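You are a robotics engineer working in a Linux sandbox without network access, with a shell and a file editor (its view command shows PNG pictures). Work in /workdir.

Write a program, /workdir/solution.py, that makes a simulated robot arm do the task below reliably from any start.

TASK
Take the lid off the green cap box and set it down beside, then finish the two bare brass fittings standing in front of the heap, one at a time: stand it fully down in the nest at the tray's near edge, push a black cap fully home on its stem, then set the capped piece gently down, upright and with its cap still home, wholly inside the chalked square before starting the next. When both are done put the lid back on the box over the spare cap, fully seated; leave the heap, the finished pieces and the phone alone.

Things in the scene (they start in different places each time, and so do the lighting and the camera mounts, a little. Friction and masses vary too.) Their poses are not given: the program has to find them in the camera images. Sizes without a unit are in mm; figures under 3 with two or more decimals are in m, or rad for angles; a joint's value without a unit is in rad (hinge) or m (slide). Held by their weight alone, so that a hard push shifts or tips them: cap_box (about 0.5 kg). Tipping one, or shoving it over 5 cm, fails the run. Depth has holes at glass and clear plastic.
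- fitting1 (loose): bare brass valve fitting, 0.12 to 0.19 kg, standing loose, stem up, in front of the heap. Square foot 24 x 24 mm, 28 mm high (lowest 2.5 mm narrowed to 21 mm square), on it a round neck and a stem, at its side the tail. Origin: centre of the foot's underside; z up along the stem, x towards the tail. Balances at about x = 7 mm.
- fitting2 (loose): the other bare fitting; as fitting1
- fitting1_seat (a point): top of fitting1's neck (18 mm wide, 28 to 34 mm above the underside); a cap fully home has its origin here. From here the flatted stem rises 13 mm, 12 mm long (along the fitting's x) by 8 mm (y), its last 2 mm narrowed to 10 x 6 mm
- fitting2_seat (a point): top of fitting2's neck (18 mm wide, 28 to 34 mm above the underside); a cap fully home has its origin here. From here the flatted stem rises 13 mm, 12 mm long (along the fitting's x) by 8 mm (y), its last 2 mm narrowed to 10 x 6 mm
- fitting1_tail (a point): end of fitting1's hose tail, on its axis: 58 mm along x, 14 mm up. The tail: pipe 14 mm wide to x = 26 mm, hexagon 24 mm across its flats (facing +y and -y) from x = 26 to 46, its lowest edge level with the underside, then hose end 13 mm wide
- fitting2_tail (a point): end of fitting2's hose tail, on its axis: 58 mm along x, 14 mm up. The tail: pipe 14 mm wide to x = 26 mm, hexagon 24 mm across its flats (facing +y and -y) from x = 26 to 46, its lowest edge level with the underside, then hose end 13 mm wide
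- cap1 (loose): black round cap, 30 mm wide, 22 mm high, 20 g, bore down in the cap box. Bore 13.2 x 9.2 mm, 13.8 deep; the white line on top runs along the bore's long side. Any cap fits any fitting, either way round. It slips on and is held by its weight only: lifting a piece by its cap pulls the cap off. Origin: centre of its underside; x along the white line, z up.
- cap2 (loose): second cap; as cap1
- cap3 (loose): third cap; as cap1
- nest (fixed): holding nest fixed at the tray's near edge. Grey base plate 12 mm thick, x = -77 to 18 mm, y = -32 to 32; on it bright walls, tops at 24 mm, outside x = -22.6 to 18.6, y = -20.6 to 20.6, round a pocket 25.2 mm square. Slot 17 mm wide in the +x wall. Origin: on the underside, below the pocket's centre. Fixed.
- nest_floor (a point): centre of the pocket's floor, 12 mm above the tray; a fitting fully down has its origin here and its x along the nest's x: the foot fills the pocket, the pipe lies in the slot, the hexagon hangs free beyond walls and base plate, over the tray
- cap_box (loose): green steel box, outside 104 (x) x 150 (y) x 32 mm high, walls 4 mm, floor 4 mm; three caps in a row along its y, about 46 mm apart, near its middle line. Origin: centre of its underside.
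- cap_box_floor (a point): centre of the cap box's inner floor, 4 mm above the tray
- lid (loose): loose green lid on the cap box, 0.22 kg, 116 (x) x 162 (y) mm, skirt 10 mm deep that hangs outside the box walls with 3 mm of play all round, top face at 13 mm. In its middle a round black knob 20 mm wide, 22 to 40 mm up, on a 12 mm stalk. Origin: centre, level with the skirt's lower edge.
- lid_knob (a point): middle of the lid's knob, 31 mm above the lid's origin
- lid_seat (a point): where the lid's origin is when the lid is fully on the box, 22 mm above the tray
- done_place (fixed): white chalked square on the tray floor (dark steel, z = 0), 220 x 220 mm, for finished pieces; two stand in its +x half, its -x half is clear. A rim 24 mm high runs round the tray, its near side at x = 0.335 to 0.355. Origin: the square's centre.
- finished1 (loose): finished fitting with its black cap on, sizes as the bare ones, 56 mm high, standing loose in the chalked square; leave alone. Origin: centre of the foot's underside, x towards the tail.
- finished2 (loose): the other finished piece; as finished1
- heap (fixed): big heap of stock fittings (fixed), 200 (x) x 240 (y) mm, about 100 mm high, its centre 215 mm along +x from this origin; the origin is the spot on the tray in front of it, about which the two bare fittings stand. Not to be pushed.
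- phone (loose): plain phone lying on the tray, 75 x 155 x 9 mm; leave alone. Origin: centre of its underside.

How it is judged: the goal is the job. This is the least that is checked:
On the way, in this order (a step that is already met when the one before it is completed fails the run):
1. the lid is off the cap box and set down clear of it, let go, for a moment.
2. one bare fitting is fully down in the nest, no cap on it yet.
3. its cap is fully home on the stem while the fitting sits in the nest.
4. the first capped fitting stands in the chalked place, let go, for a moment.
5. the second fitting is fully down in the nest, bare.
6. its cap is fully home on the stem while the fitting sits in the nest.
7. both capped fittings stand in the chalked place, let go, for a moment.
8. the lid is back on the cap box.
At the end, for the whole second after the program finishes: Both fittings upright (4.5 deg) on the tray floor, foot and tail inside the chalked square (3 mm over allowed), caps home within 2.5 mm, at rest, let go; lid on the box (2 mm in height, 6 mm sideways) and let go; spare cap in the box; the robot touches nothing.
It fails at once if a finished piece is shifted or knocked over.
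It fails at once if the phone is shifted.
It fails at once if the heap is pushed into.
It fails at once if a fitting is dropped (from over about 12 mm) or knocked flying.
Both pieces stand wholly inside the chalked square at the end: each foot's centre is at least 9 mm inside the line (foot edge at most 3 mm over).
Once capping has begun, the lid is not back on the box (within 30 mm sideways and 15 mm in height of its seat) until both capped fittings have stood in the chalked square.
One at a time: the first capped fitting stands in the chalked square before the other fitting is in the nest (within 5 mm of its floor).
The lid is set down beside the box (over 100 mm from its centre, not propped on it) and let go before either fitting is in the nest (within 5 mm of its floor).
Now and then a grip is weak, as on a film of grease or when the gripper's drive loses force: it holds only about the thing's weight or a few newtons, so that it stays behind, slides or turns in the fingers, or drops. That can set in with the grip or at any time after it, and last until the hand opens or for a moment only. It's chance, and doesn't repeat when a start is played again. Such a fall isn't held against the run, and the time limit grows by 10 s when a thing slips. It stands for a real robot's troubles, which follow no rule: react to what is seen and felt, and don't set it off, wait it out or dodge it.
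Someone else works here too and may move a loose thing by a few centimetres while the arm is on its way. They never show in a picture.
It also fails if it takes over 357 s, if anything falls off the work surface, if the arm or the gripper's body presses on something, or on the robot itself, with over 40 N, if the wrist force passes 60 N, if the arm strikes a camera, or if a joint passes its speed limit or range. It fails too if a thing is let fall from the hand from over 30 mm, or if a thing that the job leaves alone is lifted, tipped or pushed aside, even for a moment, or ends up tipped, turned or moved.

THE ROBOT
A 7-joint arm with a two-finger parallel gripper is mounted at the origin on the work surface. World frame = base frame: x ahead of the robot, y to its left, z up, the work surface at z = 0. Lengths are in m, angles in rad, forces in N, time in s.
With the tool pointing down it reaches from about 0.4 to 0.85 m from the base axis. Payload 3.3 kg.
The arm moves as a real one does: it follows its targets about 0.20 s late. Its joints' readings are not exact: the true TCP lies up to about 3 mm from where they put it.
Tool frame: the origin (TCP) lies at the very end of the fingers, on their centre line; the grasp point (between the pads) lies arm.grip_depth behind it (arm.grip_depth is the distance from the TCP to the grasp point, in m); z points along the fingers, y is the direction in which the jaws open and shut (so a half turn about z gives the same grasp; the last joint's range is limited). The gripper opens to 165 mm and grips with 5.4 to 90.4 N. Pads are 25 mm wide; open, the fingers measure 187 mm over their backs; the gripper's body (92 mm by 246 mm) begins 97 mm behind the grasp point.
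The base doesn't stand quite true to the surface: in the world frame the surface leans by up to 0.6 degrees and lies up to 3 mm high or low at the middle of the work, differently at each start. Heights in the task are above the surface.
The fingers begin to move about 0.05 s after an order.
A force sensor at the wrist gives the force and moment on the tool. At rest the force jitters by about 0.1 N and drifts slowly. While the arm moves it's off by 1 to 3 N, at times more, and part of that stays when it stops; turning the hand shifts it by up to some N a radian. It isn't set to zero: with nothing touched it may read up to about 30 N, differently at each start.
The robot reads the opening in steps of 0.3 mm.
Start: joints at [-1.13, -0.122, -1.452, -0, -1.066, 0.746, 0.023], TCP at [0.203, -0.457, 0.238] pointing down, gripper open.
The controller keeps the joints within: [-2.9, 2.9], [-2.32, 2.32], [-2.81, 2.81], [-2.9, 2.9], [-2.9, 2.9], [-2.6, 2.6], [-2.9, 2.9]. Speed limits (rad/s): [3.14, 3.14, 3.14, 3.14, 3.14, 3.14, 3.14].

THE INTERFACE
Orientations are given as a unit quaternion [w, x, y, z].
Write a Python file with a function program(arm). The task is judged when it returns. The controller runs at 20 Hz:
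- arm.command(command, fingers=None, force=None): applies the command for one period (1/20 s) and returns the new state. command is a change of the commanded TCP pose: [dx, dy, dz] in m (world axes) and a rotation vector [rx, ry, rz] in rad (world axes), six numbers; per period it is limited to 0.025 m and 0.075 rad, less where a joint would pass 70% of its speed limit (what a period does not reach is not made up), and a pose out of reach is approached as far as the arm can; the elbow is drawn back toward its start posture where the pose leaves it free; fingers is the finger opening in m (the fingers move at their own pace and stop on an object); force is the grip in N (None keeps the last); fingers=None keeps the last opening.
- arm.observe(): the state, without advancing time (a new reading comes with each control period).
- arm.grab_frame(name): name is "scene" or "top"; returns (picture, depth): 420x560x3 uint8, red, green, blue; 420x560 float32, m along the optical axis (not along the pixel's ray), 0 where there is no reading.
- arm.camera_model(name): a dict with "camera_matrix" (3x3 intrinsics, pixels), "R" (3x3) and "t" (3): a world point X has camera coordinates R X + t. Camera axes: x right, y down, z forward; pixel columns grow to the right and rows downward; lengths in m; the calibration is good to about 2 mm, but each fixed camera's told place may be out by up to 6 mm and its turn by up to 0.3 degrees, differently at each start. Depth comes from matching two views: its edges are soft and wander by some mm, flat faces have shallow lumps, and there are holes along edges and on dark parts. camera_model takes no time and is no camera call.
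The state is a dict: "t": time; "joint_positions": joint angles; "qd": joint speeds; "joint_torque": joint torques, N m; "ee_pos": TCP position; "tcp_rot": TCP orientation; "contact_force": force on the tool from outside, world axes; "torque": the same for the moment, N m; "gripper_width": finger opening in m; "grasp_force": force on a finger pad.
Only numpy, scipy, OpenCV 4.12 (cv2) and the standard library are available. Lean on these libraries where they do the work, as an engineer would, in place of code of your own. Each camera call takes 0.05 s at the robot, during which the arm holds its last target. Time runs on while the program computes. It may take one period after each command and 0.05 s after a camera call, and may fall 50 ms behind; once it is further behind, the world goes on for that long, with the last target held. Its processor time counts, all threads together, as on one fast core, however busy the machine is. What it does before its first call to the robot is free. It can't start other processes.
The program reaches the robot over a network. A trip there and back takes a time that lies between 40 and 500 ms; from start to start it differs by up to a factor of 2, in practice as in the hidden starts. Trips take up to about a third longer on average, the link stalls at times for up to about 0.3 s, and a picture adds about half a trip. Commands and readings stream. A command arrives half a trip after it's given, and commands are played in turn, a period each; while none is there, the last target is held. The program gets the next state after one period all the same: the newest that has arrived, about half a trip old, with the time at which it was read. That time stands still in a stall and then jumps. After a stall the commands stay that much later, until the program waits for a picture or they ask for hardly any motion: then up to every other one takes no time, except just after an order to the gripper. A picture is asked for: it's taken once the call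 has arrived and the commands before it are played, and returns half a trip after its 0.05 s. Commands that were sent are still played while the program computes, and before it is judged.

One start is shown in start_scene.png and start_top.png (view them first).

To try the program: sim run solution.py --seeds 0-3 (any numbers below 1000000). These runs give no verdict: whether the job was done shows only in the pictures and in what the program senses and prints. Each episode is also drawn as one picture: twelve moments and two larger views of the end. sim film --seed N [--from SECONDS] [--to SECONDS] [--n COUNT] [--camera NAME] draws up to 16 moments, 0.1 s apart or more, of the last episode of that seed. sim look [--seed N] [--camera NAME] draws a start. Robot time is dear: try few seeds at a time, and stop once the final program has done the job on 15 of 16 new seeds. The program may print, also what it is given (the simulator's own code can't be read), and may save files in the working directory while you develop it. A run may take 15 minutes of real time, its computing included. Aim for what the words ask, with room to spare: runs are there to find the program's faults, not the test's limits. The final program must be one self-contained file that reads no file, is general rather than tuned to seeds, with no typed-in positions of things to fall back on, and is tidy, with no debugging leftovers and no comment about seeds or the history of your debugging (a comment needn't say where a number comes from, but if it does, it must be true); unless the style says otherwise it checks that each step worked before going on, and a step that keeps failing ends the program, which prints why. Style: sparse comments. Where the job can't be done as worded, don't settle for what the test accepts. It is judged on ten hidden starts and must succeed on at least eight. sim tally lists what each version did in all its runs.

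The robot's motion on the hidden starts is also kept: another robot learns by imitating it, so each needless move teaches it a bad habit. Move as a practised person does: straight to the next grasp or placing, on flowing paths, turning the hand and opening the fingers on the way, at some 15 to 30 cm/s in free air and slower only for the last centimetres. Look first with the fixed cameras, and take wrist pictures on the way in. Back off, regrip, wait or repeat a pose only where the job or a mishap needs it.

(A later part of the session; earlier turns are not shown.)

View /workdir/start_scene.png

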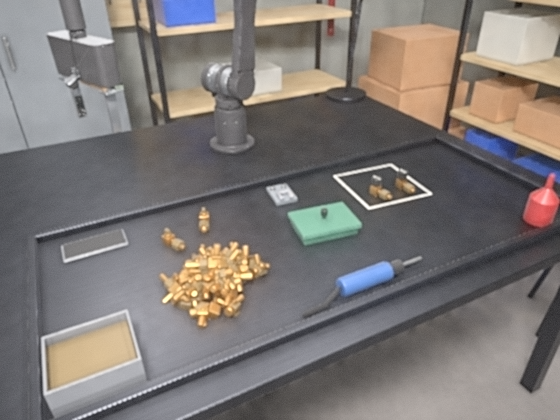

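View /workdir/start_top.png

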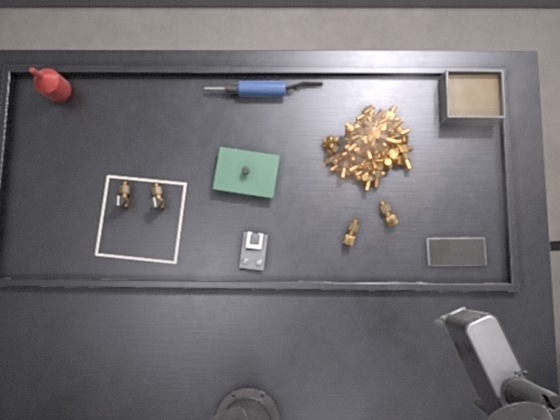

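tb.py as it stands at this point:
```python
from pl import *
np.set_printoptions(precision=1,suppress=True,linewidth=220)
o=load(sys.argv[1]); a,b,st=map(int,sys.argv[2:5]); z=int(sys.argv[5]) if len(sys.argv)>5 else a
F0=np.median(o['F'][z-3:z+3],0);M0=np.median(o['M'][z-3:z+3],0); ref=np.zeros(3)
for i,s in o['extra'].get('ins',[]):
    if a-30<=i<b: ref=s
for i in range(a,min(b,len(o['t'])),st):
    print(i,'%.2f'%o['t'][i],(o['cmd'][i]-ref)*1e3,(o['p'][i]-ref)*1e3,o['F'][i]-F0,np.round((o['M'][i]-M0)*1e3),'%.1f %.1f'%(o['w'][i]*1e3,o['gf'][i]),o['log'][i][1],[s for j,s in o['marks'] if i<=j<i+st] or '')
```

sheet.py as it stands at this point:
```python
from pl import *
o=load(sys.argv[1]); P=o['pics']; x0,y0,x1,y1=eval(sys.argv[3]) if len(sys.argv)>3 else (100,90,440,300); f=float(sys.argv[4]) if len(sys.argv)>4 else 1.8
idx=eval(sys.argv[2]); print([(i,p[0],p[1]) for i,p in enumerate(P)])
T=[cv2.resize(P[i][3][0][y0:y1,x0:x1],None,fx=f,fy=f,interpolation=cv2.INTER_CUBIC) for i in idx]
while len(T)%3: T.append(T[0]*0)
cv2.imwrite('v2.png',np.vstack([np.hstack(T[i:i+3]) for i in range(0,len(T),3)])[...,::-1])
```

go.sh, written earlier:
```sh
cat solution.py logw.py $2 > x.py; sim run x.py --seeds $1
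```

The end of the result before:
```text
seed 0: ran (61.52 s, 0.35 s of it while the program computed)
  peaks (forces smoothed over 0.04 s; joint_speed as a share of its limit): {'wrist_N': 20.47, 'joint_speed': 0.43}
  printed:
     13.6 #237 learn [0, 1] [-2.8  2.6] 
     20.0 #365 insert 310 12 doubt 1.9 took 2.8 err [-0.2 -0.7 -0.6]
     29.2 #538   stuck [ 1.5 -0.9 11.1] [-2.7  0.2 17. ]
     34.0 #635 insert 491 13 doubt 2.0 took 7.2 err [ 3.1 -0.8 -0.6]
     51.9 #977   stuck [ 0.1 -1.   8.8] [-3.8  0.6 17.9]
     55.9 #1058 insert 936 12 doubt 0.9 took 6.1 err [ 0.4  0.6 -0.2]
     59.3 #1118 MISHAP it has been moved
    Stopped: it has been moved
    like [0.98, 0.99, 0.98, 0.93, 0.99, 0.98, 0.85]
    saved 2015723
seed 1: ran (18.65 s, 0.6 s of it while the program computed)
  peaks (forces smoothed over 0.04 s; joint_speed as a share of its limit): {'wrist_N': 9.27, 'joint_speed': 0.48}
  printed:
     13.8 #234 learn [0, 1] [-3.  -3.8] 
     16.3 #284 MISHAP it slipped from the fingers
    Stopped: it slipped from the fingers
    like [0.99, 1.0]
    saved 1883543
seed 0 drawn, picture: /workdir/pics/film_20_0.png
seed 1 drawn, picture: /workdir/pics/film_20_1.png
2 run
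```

```bash
cd /workdir; python3 tb.py 1883543 250 290 2; python3 tb.py 2015723 315 370 3 322; python3 tb.py 2015723 495 640 3 505;python3 tb.py 2015723 940 1060 3 948; python3 pl.py 2015723; python3 sheet.py 2015723 "[4,5,7,8,-1,-2]"; cp v2.png v3.png;  python3 sheet.py 1883543 "[4,-1,-2]" "(60,90,500,300)" 1.4
```

View /workdir/v.png

View /workdir/v3.png

View /workdir/v2.png

```text
250 14.68 [457.8 258.2  17.8] [458.6 258.1  38.5] [ 0.7 -0.1  0.2] [-0. -9.  4.] 55.0 0.0 None 
252 14.75 [457.8 258.2  16.2] [458.7 257.8  33.4] [ 0.5 -0.5 -0.3] [ 3. -9. -2.] 55.0 0.0 None 
254 14.89 [457.8 258.2  15.7] [458.9 257.6  26.5] [ 0.3 -0.5  0.5] [0. 2. 0.] 55.0 0.0 None ['close']
256 14.97 [457.8 258.2  15.7] [459.1 257.6  23.7] [-0.  -0.5  0.7] [ 4. -6.  3.] 55.0 0.0 None 
258 15.09 [457.8 258.2  15.7] [459.1 257.6  20.9] [-0.  -0.9  0.7] [ 1. -1.  6.] 55.0 0.0 0.0 
260 15.18 [457.8 258.2  15.7] [459.1 257.6  19.6] [-0.1 -0.7  0.2] [2. 0. 2.] 55.0 0.0 0.0 
262 15.29 [457.8 258.2  15.7] [459.1 257.6  18.8] [-0.2 -0.3  0.2] [ 0. -3.  3.] 55.0 0.0 0.0 
264 15.37 [457.8 258.2  15.7] [459.2 257.6  18.6] [ 0.1 -0.7  0.5] [-5. -6.  4.] 44.3 0.0 0.0 
266 15.47 [457.8 258.2  15.7] [459.4 257.4  18.5] [ 0.7 -1.7  0.3] [-118.  -62.    4.] 23.9 39.6 0.0 
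268 15.53 [457.8 258.2  16. ] [459.4 257.4  18.5] [-0.1 -0.8  1.3] [-94.  21.  -4.] 23.9 39.6 None 
270 15.68 [457.8 258.2  19.2] [459.5 257.5  18.5] [-0.1 -0.8  1.3] [-73.   5.  -4.] 23.9 11.3 None 
272 15.78 [457.8 258.2  27.8] [459.5 257.5  18.4] [-0.1 -0.8  0.9] [-64. -19.  11.] 23.9 9.1 None 
274 15.88 [457.8 258.2  40. ] [459.5 257.5  18.4] [-0.  -0.8  1. ] [-70. -14.   0.] 23.9 9.1 None 
276 15.97 [457.9 257.4  49.1] [459.5 257.5  18.4] [ 0.1 -0.6  0.8] [-23. -66.  -9.] 23.9 9.1 None 
278 16.07 [458.  252.1  54.6] [458.5 256.9  20.4] [-0.7 -1.4 -2.6] [  8. -13.   2.] 23.9 9.1 None 
280 16.19 [458.4 240.   58. ] [456.8 256.   30.6] [-1.3 -0.8 -0.8] [-44.  32.  15.] 18.2 0.0 None 
282 16.28 [458.7 233.1  59.4] [458.3 256.8  40.7] [-0.1  1.  -0.6] [71. 28. -9.] 7.8 9.0 None 
315 17.58 [-0.1  1.1  9.4] [-0.1 -1.3 17.8] [ 0.1 -0.3 -0.8] [-14.   4.  16.] 23.6 40.0 None 
318 17.73 [-0.1  1.1  8.4] [-0.2 -1.  14.8] [-0.4 -0.1 -0.4] [7. 3. 0.] 23.6 40.0 None 
321 17.88 [-0.1  1.1  7.4] [-0.2 -0.9 13.1] [ 0.   0.1 -0.1] [  1. -10.  -4.] 23.6 40.0 None 
324 18.01 [-0.1  1.1  6.5] [-0.2 -0.8 12.1] [-0.  -0.2  0.1] [-15.   1.   2.] 23.6 40.0 None 
327 18.18 [-0.1  1.1  5.5] [-0.3 -0.8 10.8] [ 0.1 -0.6 -0.2] [ -2. -12.  -1.] 23.6 40.0 None 
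330 18.31 [-0.1  1.1  4.5] [-0.3 -0.8 10. ] [ 0.3 -0.7  0.3] [-12. -20. -10.] 23.6 40.0 None 
333 18.45 [-0.1  1.1  3.5] [-0.3 -0.7  9.1] [-0.  -0.7  0.3] [-19. -15.  -2.] 23.6 40.0 None 
336 18.62 [-0.1  1.1  2.6] [-0.3 -0.7  8. ] [ 0.1 -0.3  0.3] [-14.  -9. -12.] 23.6 40.0 None 
339 18.77 [-0.1  1.1  1.6] [-0.3 -0.7  6.9] [ 0.1 -0.5  0.3] [ -0. -10.  -7.] 23.6 40.0 None 
342 18.93 [-0.1  1.1  0.6] [-0.3 -0.7  5.9] [ 0.4 -0.5 -0.1] [-19. -30.  -2.] 23.6 40.0 None 
345 19.07 [-0.1  1.1 -0.4] [-0.3 -0.7  5.1] [ 0.  -0.8 -0.1] [-25. -10.   8.] 23.6 40.0 None 
348 19.22 [-0.1  1.1 -1.3] [-0.3 -0.7  4.1] [ 0.1 -0.2  0.4] [  1. -14.  12.] 23.6 40.0 None 
351 19.38 [-0.1  1.1 -2.3] [-0.3 -0.7  3. ] [-0.2 -0.6 -0.4] [-1. 20.  2.] 23.6 40.0 None 
354 19.53 [-0.1  1.1 -3.3] [-0.3 -0.7  2. ] [ 0.1 -0.4  0. ] [-9. -5. -5.] 23.6 40.0 None 
357 19.68 [-0.1  1.1 -4.3] [-0.3 -0.7  1.1] [ 0.2 -0.1  0. ] [ 6.  5. -8.] 23.6 40.0 None 
360 19.83 [-0.1  1.1 -5.2] [-0.3 -0.7  0.1] [-0.  -0.4  0. ] [ 3. -9.  8.] 23.6 40.0 None 
363 19.98 [-0.1  1.1 -6.2] [-0.2 -0.8 -0.5] [-0.8 -0.3  4.3] [  6. 213.  -8.] 23.6 40.0 None ['open']
366 20.13 [-0.2  0.7 -4.5] [ 0.  -0.8 -1. ] [-0.9 -0.9  6.2] [-96. 264. -12.] 23.6 40.0 None 
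369 20.28 [-0.3  0.3 -2.7] [ 0.5 -1.  -2.2] [-0.5 -1.   6.2] [-96. 114.   7.] 23.6 40.0 None 
495 26.92 [-0.1  1.1 10.7] [ 6.9  0.3 27.5] [-0.7  0.3 -0.7] [-9. 36.  3.] 29.3 30.0 None 
498 27.21 [-0.1  1.1  9.7] [-0.7 -0.8 17.8] [-0.8 -0.3 -0.3] [ 1. 43. -2.] 29.3 30.0 None 
501 27.35 [-0.1  1.1  8.8] [-0.6 -0.1 15.5] [ 0.1  0.  -0.9] [-10.  -7.   5.] 29.3 30.0 None 
504 27.49 [-0.1  1.1  7.8] [-0.3  0.3 14.3] [0.  0.  0.3] [-5.  8. -2.] 29.3 30.0 None 
507 27.66 [-0.1  1.1  6.8] [-0.2 -0.2 13.3] [-0.2  0.2 -0.2] [8. 8. 5.] 29.3 30.0 None 
510 27.82 [-0.1  1.1  5.8] [-0.1 -0.6 12.5] [-0.4  0.   1. ] [43. 24.  6.] 29.3 30.0 None 
513 27.96 [-0.1  1.1  4.9] [ 0.3 -0.8 12.2] [-1.   0.   4.7] [ 60. 143.  13.] 29.3 30.0 None 
516 28.12 [-0.1  1.1  4.7] [ 0.5 -0.8 11.9] [-2.   0.4  9. ] [105. 317.   5.] 29.3 30.0 None 
519 28.27 [-0.2  1.1  4.7] [ 0.8 -0.9 11.6] [-2.7  0.4 11.9] [105. 434.  12.] 29.3 30.0 None 
522 28.42 [-0.3  1.1  4.9] [ 1.2 -0.9 11.4] [-3.   0.3 15.4] [ 73. 513.   1.] 29.3 30.0 None 
525 28.42 [-0.4  1.1  5.2] [ 1.2 -0.9 11.4] [-3.   0.3 15.4] [ 73. 513.   1.] 29.3 30.0 None 
528 28.69 [-0.5  1.1  5.6] [ 1.5 -0.9 11.1] [-2.7  0.1 16.8] [ 59. 535.  -4.] 29.3 30.0 None 
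531 28.84 [-0.6  1.2  6. ] [ 1.5 -0.9 11.1] [-2.7  0.3 16.8] [ 55. 552.   4.] 29.3 30.0 None 
534 29.00 [-0.7  1.2  6.4] [ 1.5 -0.9 11.1] [-2.6  0.2 16.8] [ 39. 559.  10.] 29.3 30.0 None 
537 29.17 [-0.8  1.2  6.8] [ 1.5 -0.9 11.1] [-2.7  0.1 16.7] [ 53. 547.  -2.] 29.3 30.0 None 
540 29.30 [-0.8  1.2  8.9] [ 1.5 -0.9 11.2] [-2.5  0.2 15.3] [ 46. 486.  -3.] 29.3 30.0 None 
543 29.45 [-0.8  1.2 10.9] [ 1.4 -0.9 11.3] [-2.1  0.2 14. ] [ 54. 399.   8.] 29.3 30.0 None 
546 29.62 [-0.8  1.2 10.9] [ 1.  -0.9 11.6] [-1.5  0.5 10.4] [ 46. 208.  -8.] 29.3 30.0 None 
549 29.73 [-0.8  1.2 10.9] [ 0.5 -0.9 11.8] [-0.7  0.5  8.3] [100. 109.  -4.] 29.3 30.0 None 
552 29.90 [-0.8  1.2 10.9] [ 0.  -0.8 11.9] [-0.3  1.   7. ] [168.  26.   6.] 29.3 30.0 None 
555 30.07 [-0.8  1.2 10.9] [-0.1 -0.8 12. ] [-0.2  0.8  7.1] [200.  -1.  12.] 29.3 30.0 None 
558 30.15 [-0.8  1.2 10.9] [-0.1 -0.8 12. ] [-0.3  0.8  7.1] [214. -19.  14.] 29.3 30.0 None 
561 30.35 [-0.4  1.2 10.9] [-0.2 -0.8 12. ] [-0.   1.   6.7] [234. -46.  -1.] 29.3 30.0 None 
564 30.50 [ 3.   1.1 10.9] [-0.2 -0.8 12. ] [-0.   1.   6.8] [222. -38.   4.] 29.3 30.0 None ['push']
567 30.67 [ 3.4  1.1 10.3] [-0.2 -0.8 12.1] [-0.2  0.8  4.8] [207. -33.  -1.] 29.3 30.0 None 
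570 30.78 [3.4 1.1 9.3] [ 0.1 -0.9 12.4] [-0.4  0.9  2.9] [114.   6.  12.] 29.3 30.0 None 
573 30.95 [3.4 1.1 8.3] [ 1.6 -0.9 12.4] [-0.9 -0.3  2.8] [18. 95.  8.] 29.3 30.0 None 
576 31.11 [3.4 1.1 7.4] [ 2.6 -0.9 11.9] [-0.2 -0.3 -0.5] [ 5. -6. 13.] 29.3 30.0 None 
579 31.26 [3.4 1.1 6.4] [ 3.  -0.9 11.4] [ 0.   0.1 -0.4] [  3. -12.   4.] 29.3 30.0 None 
582 31.42 [3.4 1.1 5.4] [ 3.8 -0.8 11.2] [ 0.  -0.4 -0.2] [ 6. -6. -7.] 29.3 30.0 None 
585 31.57 [3.4 1.1 4.4] [ 4.6 -0.9 10.8] [-0.1 -0.2  0.1] [-1.  3. -5.] 29.3 30.0 None 
588 31.72 [3.4 1.1 3.5] [ 4.6 -0.9 10.2] [-0.7  0.3  7.1] [ 79. 151.  -2.] 29.3 30.0 None 
591 31.82 [3.4 1.1 2.5] [ 4.6 -0.9 10. ] [-0.9  0.2 10.1] [104. 301.   0.] 29.3 30.0 None 
594 32.02 [3.4 1.1 2.2] [ 4.7 -0.9  9.8] [-2.   0.4 15.1] [147. 573.   4.] 29.3 30.0 None 
597 32.17 [3.4 1.1 2.1] [ 4.7 -0.9  9.7] [-2.5  0.5 17. ] [175. 705.  -5.] 29.3 30.0 None 
600 32.30 [3.3 1.  2.1] [ 4.8 -1.3  9.3] [-2.2 -0.1 16.9] [ 78. 713. -10.] 29.3 30.0 None 
603 32.45 [3.2 1.  2.2] [ 5.4 -1.2  8.1] [-0.3  0.1 -0.6] [-15.   5.  -2.] 29.3 30.0 None 
606 32.58 [3.2 1.  1.2] [ 3.9 -1.   5. ] [-0.  -0.3 -0.3] [-18.   1.  -6.] 29.3 30.0 None 
609 32.75 [3.2 1.  0.2] [ 3.3 -0.8  4.4] [ 0.1 -0.4  0.5] [-9.  9.  9.] 29.3 30.0 None 
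612 32.92 [ 3.2  1.  -0.8] [ 3.2 -0.7  4. ] [-0.4 -0.4  0.2] [-8. 23.  8.] 29.3 30.0 None 
615 33.07 [ 3.2  0.9 -1.7] [ 2.9 -0.7  3.2] [-0.4 -0.2  0.3] [-2. 13. -2.] 29.3 30.0 None 
618 33.21 [ 3.2  0.9 -2.7] [ 3.  -0.7  2.3] [0.3 0.1 0.1] [-8.  6. -0.] 29.3 30.0 None 
621 33.37 [ 3.2  0.9 -3.7] [ 3.  -0.7  1.3] [ 0.1 -0.4  0.2] [13. -8.  2.] 29.3 30.0 None 
624 33.49 [ 3.2  0.9 -4.7] [ 3.1 -0.7  0.5] [-0.1  0.3  0. ] [ 4. -5. 12.] 29.3 30.0 None 
627 33.65 [ 3.2  0.9 -5.6] [ 3.  -0.7 -0.5] [-0.   0.1  2.7] [ 26. -12.   4.] 29.3 30.0 None 
630 33.82 [ 3.2  0.9 -6.6] [ 3.1 -0.7 -0.5] [-0.8  0.1  7.5] [ 54. 247.  -8.] 29.3 30.0 None 
633 33.97 [ 3.2  0.9 -7.4] [ 3.1 -0.8 -0.6] [-2.3  0.1 12. ] [ 83. 523.  -5.] 29.3 30.0 None ['open']
636 34.08 [ 3.1  0.6 -5.1] [ 3.2 -0.8 -0.6] [-2.7  0.2 15.7] [119. 732.   9.] 29.3 30.0 None 
639 34.24 [ 3.   0.3 -2.8] [ 3.2 -0.8 -0.7] [-3.8  0.3 19.8] [127. 965.   9.] 29.3 30.0 None 
940 50.07 [-0.2  0.7 10.2] [-0.4 -1.9 18.9] [ 0.6  0.4 -0.2] [17. -2.  4.] 23.6 40.0 None 
943 50.21 [-0.2  0.7  9.3] [-0.5 -1.5 15.7] [-0.1  0.2  0.2] [-7.  3.  1.] 23.6 40.0 None 
946 50.38 [-0.2  0.7  8.3] [-0.4 -1.3 13.7] [ 0.5 -0.1  0.2] [ 10. -19.  10.] 23.6 40.0 None 
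949 50.53 [-0.2  0.7  7.3] [-0.4 -1.2 12.5] [-0.4  0.1 -0.2] [-2.  7.  4.] 23.6 40.0 None 
952 50.67 [-0.2  0.7  6.3] [-0.3 -1.1 11.6] [-0.1  0.6  0.3] [-5. -5. 12.] 23.6 40.0 None 
955 50.73 [-0.2  0.7  5.4] [-0.3 -1.1 11.1] [0.1 0.  0.5] [-10. -16.  -3.] 23.6 40.0 None 
958 50.97 [-0.2  0.7  4.4] [-0.3 -1.   9.6] [-0.1 -0.   0. ] [-23.   8.   7.] 23.6 40.0 None 
961 51.12 [-0.2  0.7  3.4] [-0.3 -1.   9.2] [-0.6 -0.3  3.5] [-23. 156. -20.] 23.6 40.0 None 
964 51.27 [-0.2  0.7  3.2] [-0.1 -1.   9.1] [-1.6  0.   8.9] [-39. 445. -22.] 23.6 40.0 None 
967 51.42 [-0.2  0.8  3.2] [-0.  -1.   8.9] [-2.5  0.4 13. ] [-25. 712. -14.] 23.6 40.0 None 
970 51.58 [-0.4  0.8  3.4] [ 0.  -1.   8.8] [-3.1  0.7 16.6] [ -1. 957. -38.] 23.6 40.0 None 
973 51.73 [-0.5  0.8  3.8] [ 0.1 -1.   8.8] [-3.6  0.7 17.9] [   7. 1060.  -33.] 23.6 40.0 None 
976 51.86 [-0.7  0.8  4.3] [ 0.1 -1.   8.8] [-3.6  0.6 18.1] [  16. 1067.  -28.] 23.6 40.0 None 
979 52.03 [-0.7  0.8  6.7] [ 0.1 -1.   8.8] [-3.6  0.3 18. ] [ -57. 1079.  -17.] 23.6 40.0 None 
982 52.17 [-0.7  0.8  9.1] [ 0.1 -1.   8.8] [-3.6  0.1 17.9] [ -85. 1065.  -33.] 23.6 40.0 None 
985 52.33 [-0.7  0.8  9.1] [-0.  -1.   8.9] [-2.3 -0.2 13. ] [-138.  651.  -12.] 23.6 40.0 None 
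988 52.48 [-0.7  0.8  9.1] [-0.1 -1.   9.1] [-0.3 -0.8  7.2] [-177.  134.   -4.] 23.6 40.0 None 
991 52.62 [-0.7  0.8  9.1] [-0.2 -1.   9.1] [ 0.2 -0.6  5.5] [-127.  -19.   -0.] 23.6 40.0 None 
994 52.77 [-0.7  0.8  9.1] [-0.2 -1.   9.3] [ 0.4 -0.5  1.9] [-119.  -27.   15.] 23.6 40.0 None 
997 52.92 [-0.7  0.8  9.1] [-1.9 -0.9  9.6] [ 0.  -0.8  0.4] [ -7. -15.   3.] 23.6 40.0 None 
1000 53.04 [-0.6  1.   9.1] [-2.5 -0.8 10.4] [ 0.1 -0.3  0.1] [ -2. -29.  -3.] 23.6 40.0 None 
1003 53.23 [0.2 2.1 9.1] [-1.8 -0.9 11.3] [ 0.2 -0.1  0.3] [ -0. -27.  -1.] 23.6 40.0 None ['push']
1006 53.37 [0.3 2.2 8.5] [-1.5 -0.8 11.6] [-0.1  0.1  0.1] [-4. -4. -5.] 23.6 40.0 None 
1009 53.50 [0.3 2.2 7.5] [-0.8 -0.2 12. ] [-0.6 -0.1  0.2] [-5. -9. -1.] 23.6 40.0 None 
1012 53.67 [0.3 2.2 6.5] [-0.4  0.4 12.3] [-0.1  0.1  0.4] [ -3.  14. -16.] 23.6 40.0 None 
1015 53.83 [0.3 2.2 5.6] [ 0.6  0.5 11.7] [-0.5 -0.5  0.1] [-17.  16.  -2.] 23.6 40.0 None 
1018 53.98 [0.3 2.2 4.6] [ 1.4  0.5 11.1] [-0.3 -0.3  0.1] [-24.  -1.   6.] 23.6 40.0 None 
1021 54.10 [0.3 2.2 3.6] [ 1.7  0.5 10.4] [ 0.4 -0.6  0.3] [-16.  -4.   3.] 23.6 40.0 None 
1024 54.27 [0.3 2.2 2.6] [1.1 0.5 9. ] [-0.4 -0.6  5.5] [-70. 120.  -8.] 23.6 40.0 None 
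1027 54.43 [0.3 2.3 2.5] [1.1 0.5 8.6] [-1.7 -0.  10.8] [-66. 347.   3.] 23.6 40.0 None 
1030 54.57 [0.2 2.3 2.4] [0.3 0.5 6.1] [-0.3 -0.4 -0.3] [-20.  22. -12.] 23.6 40.0 None 
1033 54.73 [0.2 2.3 1.4] [0.  0.5 4.9] [-0.2  0.1  0.2] [-1. -2. -1.] 23.6 40.0 None 
1036 54.87 [0.2 2.3 0.4] [0.1 0.5 4.8] [-0.1 -0.   0.3] [-1. -4.  8.] 23.6 40.0 None 
1039 54.99 [ 0.2  2.3 -0.6] [0.1 0.5 4.5] [-0.5  0.   0.3] [ -5.   7. -16.] 23.6 40.0 None 
1042 55.17 [ 0.2  2.3 -1.5] [0.1 0.5 3.6] [-0.  -0.3  0. ] [ 4. -0.  8.] 23.6 40.0 None 
1045 55.33 [ 0.2  2.3 -2.5] [0.1 0.5 2.6] [ 0.  -0.2  0.4] [-3. -1.  4.] 23.6 40.0 None 
1048 55.48 [ 0.2  2.3 -3.5] [0.1 0.5 1.7] [0.1 0.1 0.4] [ 7.  5. 12.] 23.6 40.0 None 
1051 55.62 [ 0.2  2.3 -4.5] [0.1 0.5 0.7] [-0.1 -0.3  0.2] [  5. -12.   2.] 23.6 40.0 None 
1054 55.77 [ 0.2  2.3 -5.4] [ 0.1  0.6 -0.2] [-0.7 -0.   2.9] [-10. 110.   3.] 23.6 40.0 None 
1057 55.92 [ 0.2  2.3 -5.9] [ 0.4  0.6 -0.2] [-1.5 -0.2  8.2] [ -3. 349.  -1.] 23.6 40.0 None ['open']
[(0, 'top', 0), (1, 'scene', 0), (2, 'scene', 60), (3, 'top', 237), (4, 'scene', 237), (5, 'scene', 413), (6, 'top', 853), (7, 'scene', 853), (8, 'scene', 1118), (9, 'top', 1118), (10, 'scene', 1118)]
[(0, 'top', 0), (1, 'scene', 0), (2, 'scene', 58), (3, 'top', 234), (4, 'scene', 234), (5, 'top', 284), (6, 'scene', 284)]
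```

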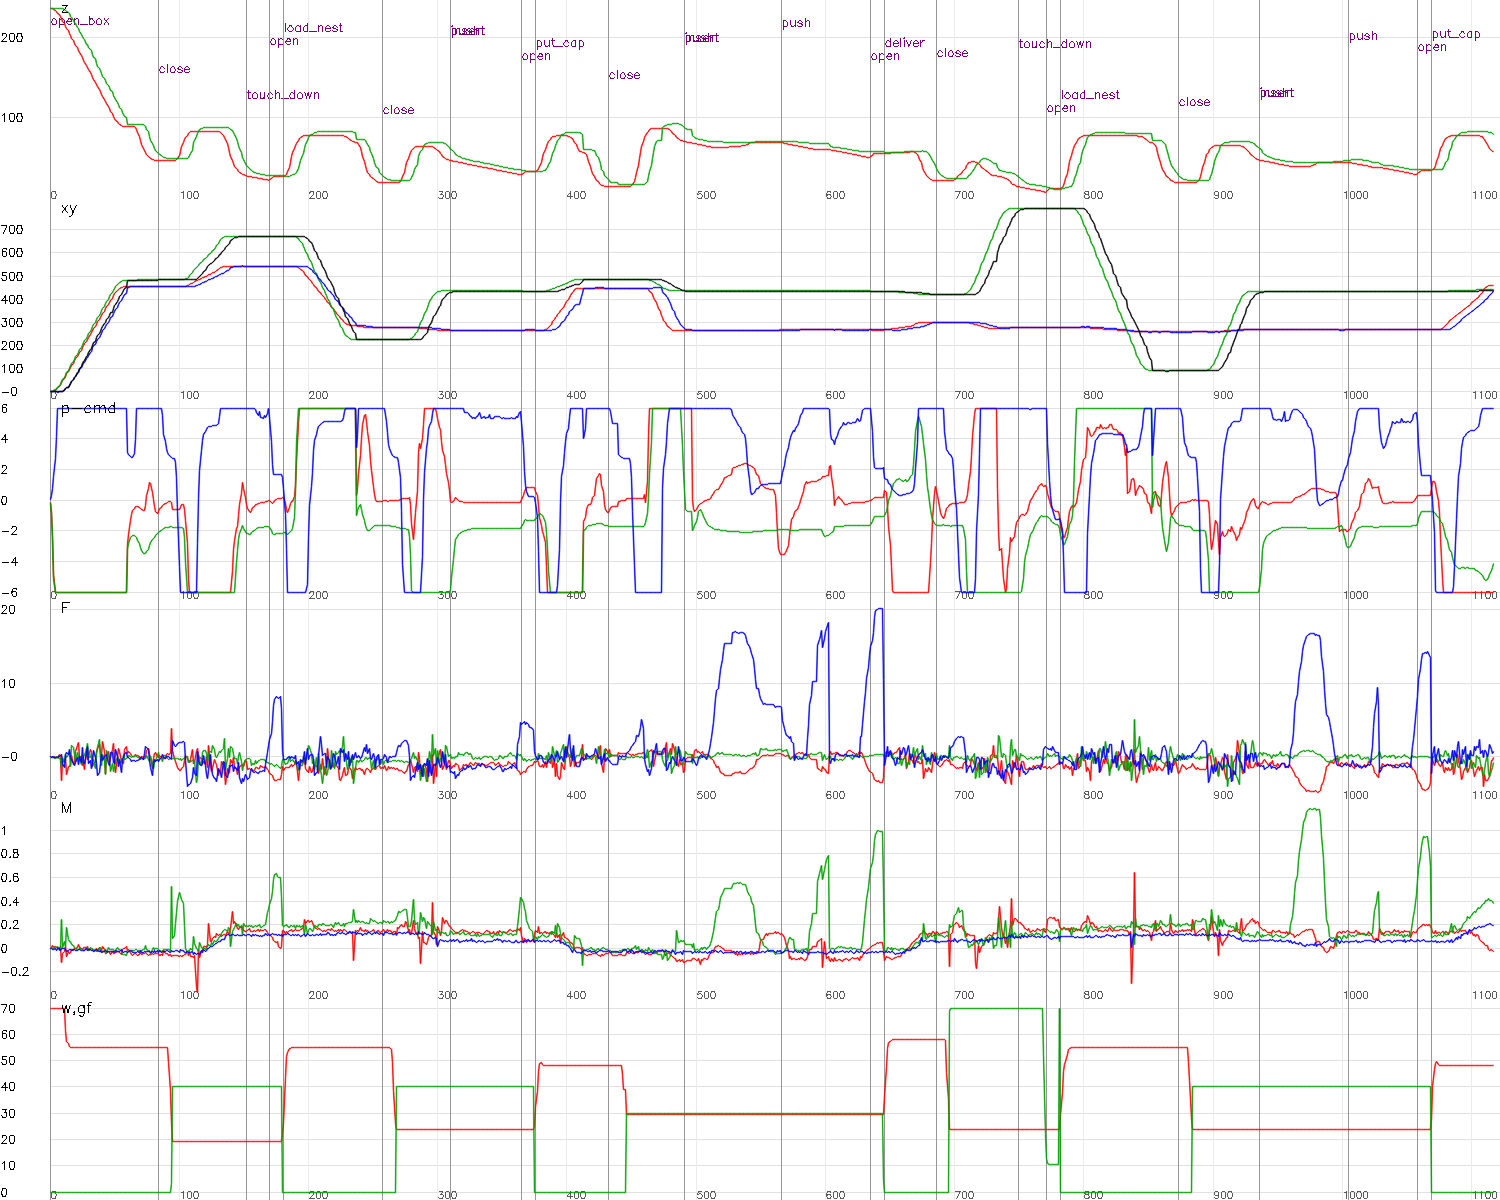

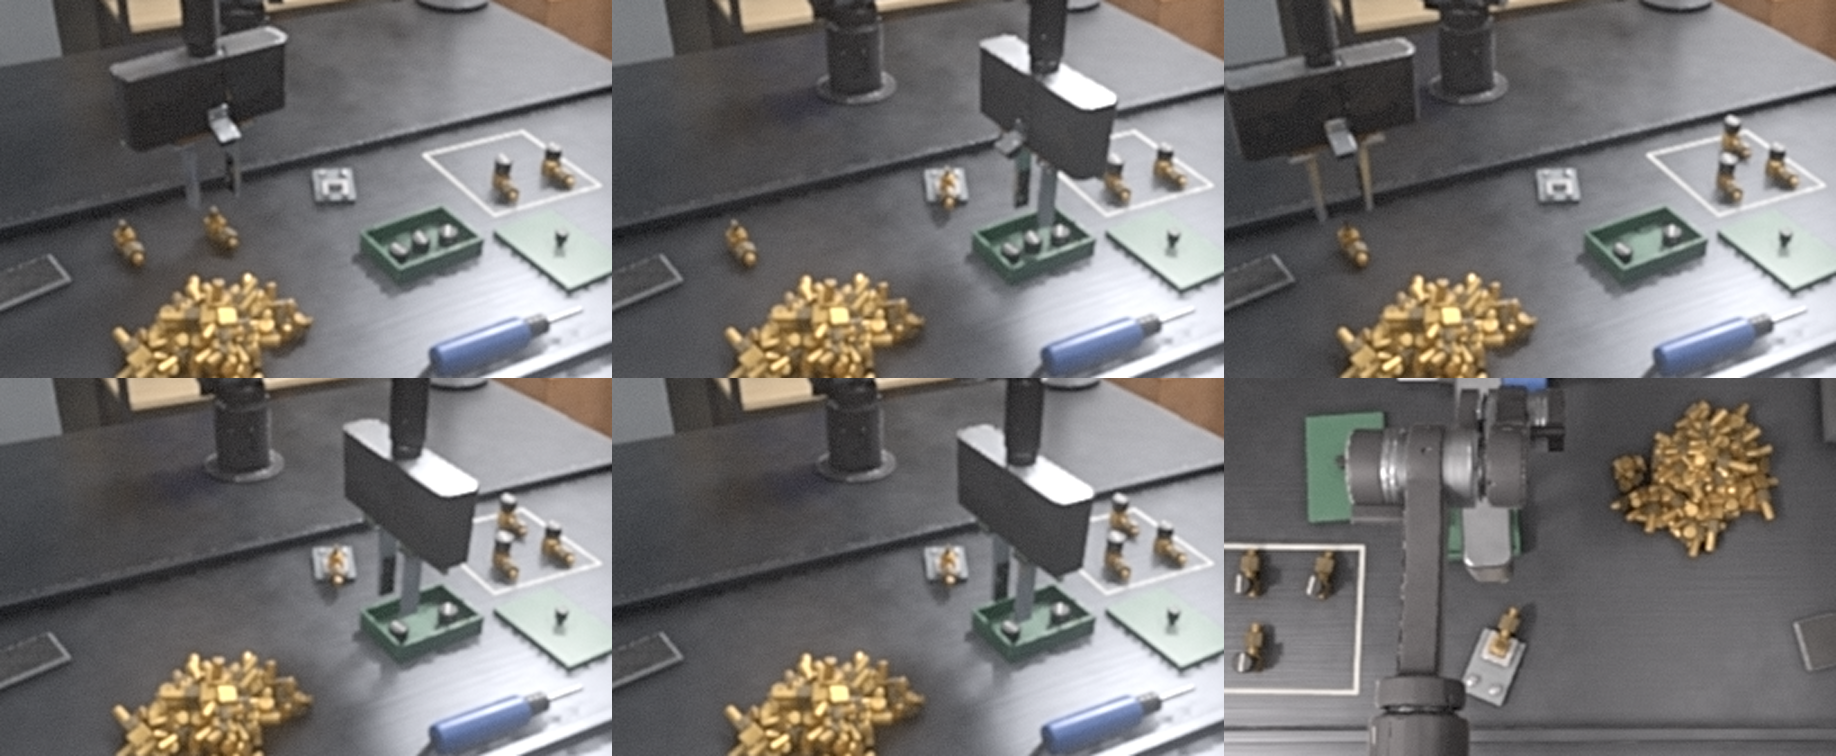

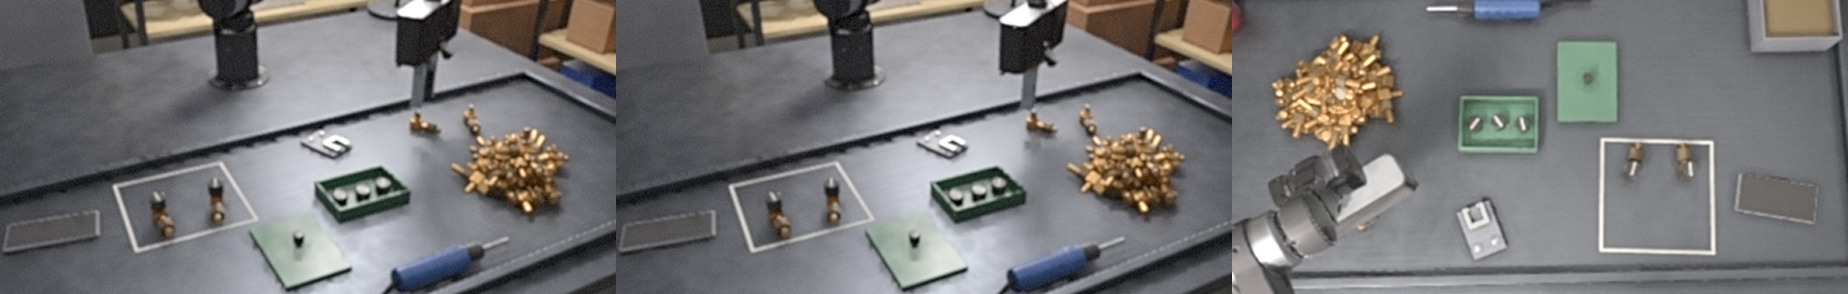

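```bash
cd /workdir; cat > e4.py <<'E'
def _run(s):
    h=s.hand; n=s.nest; R=rot3(n[2])
    P=lambda x,y,z: s.cal.to_robot(level(at(n,x,y),z))
    s.hover(P(-.002,.043,0),.04,n[2]+np.pi,0.0); h.sync(); h.move([P(-.002,.043,.021)],slow_end=.01); h.wait(1)
    z=np.mean(h.wrenches,0); h.tare(); d=R@[0,-1,0]; W=[]
    for i in range(150):
        h.step(d*.004*DT)
        if h.force(3)@d<-14: break
        W.append(h.wrenches[-1]-z)
    h.wait(1); W=np.array(W+[w-z for w in h.wrenches]); W=W[W[:,:3]@d<-1]
    F=W[:,:3]@R; M=W[:,3:]@R
    print('L',np.polyfit(F[:,1],M[:,0],1)*1e3,M[-8:,0].mean()/F[-8:,1].mean()*1e3,F[-8:].mean(0),len(W))
    h.move([h.p-d*.01])
Job.run=_run
E
sh go.sh 3-4 e4.py | grep -E "L |Stop|Error|saved"
```

```text
    L [245.  -53.9] 241.9015306653404 [ 0.  17.2  2.6] 40
    saved 2170142
    L [242.5  53.1] 244.83608432171792 [-3.4 17.3 -2. ] 46
    saved 2166274
```

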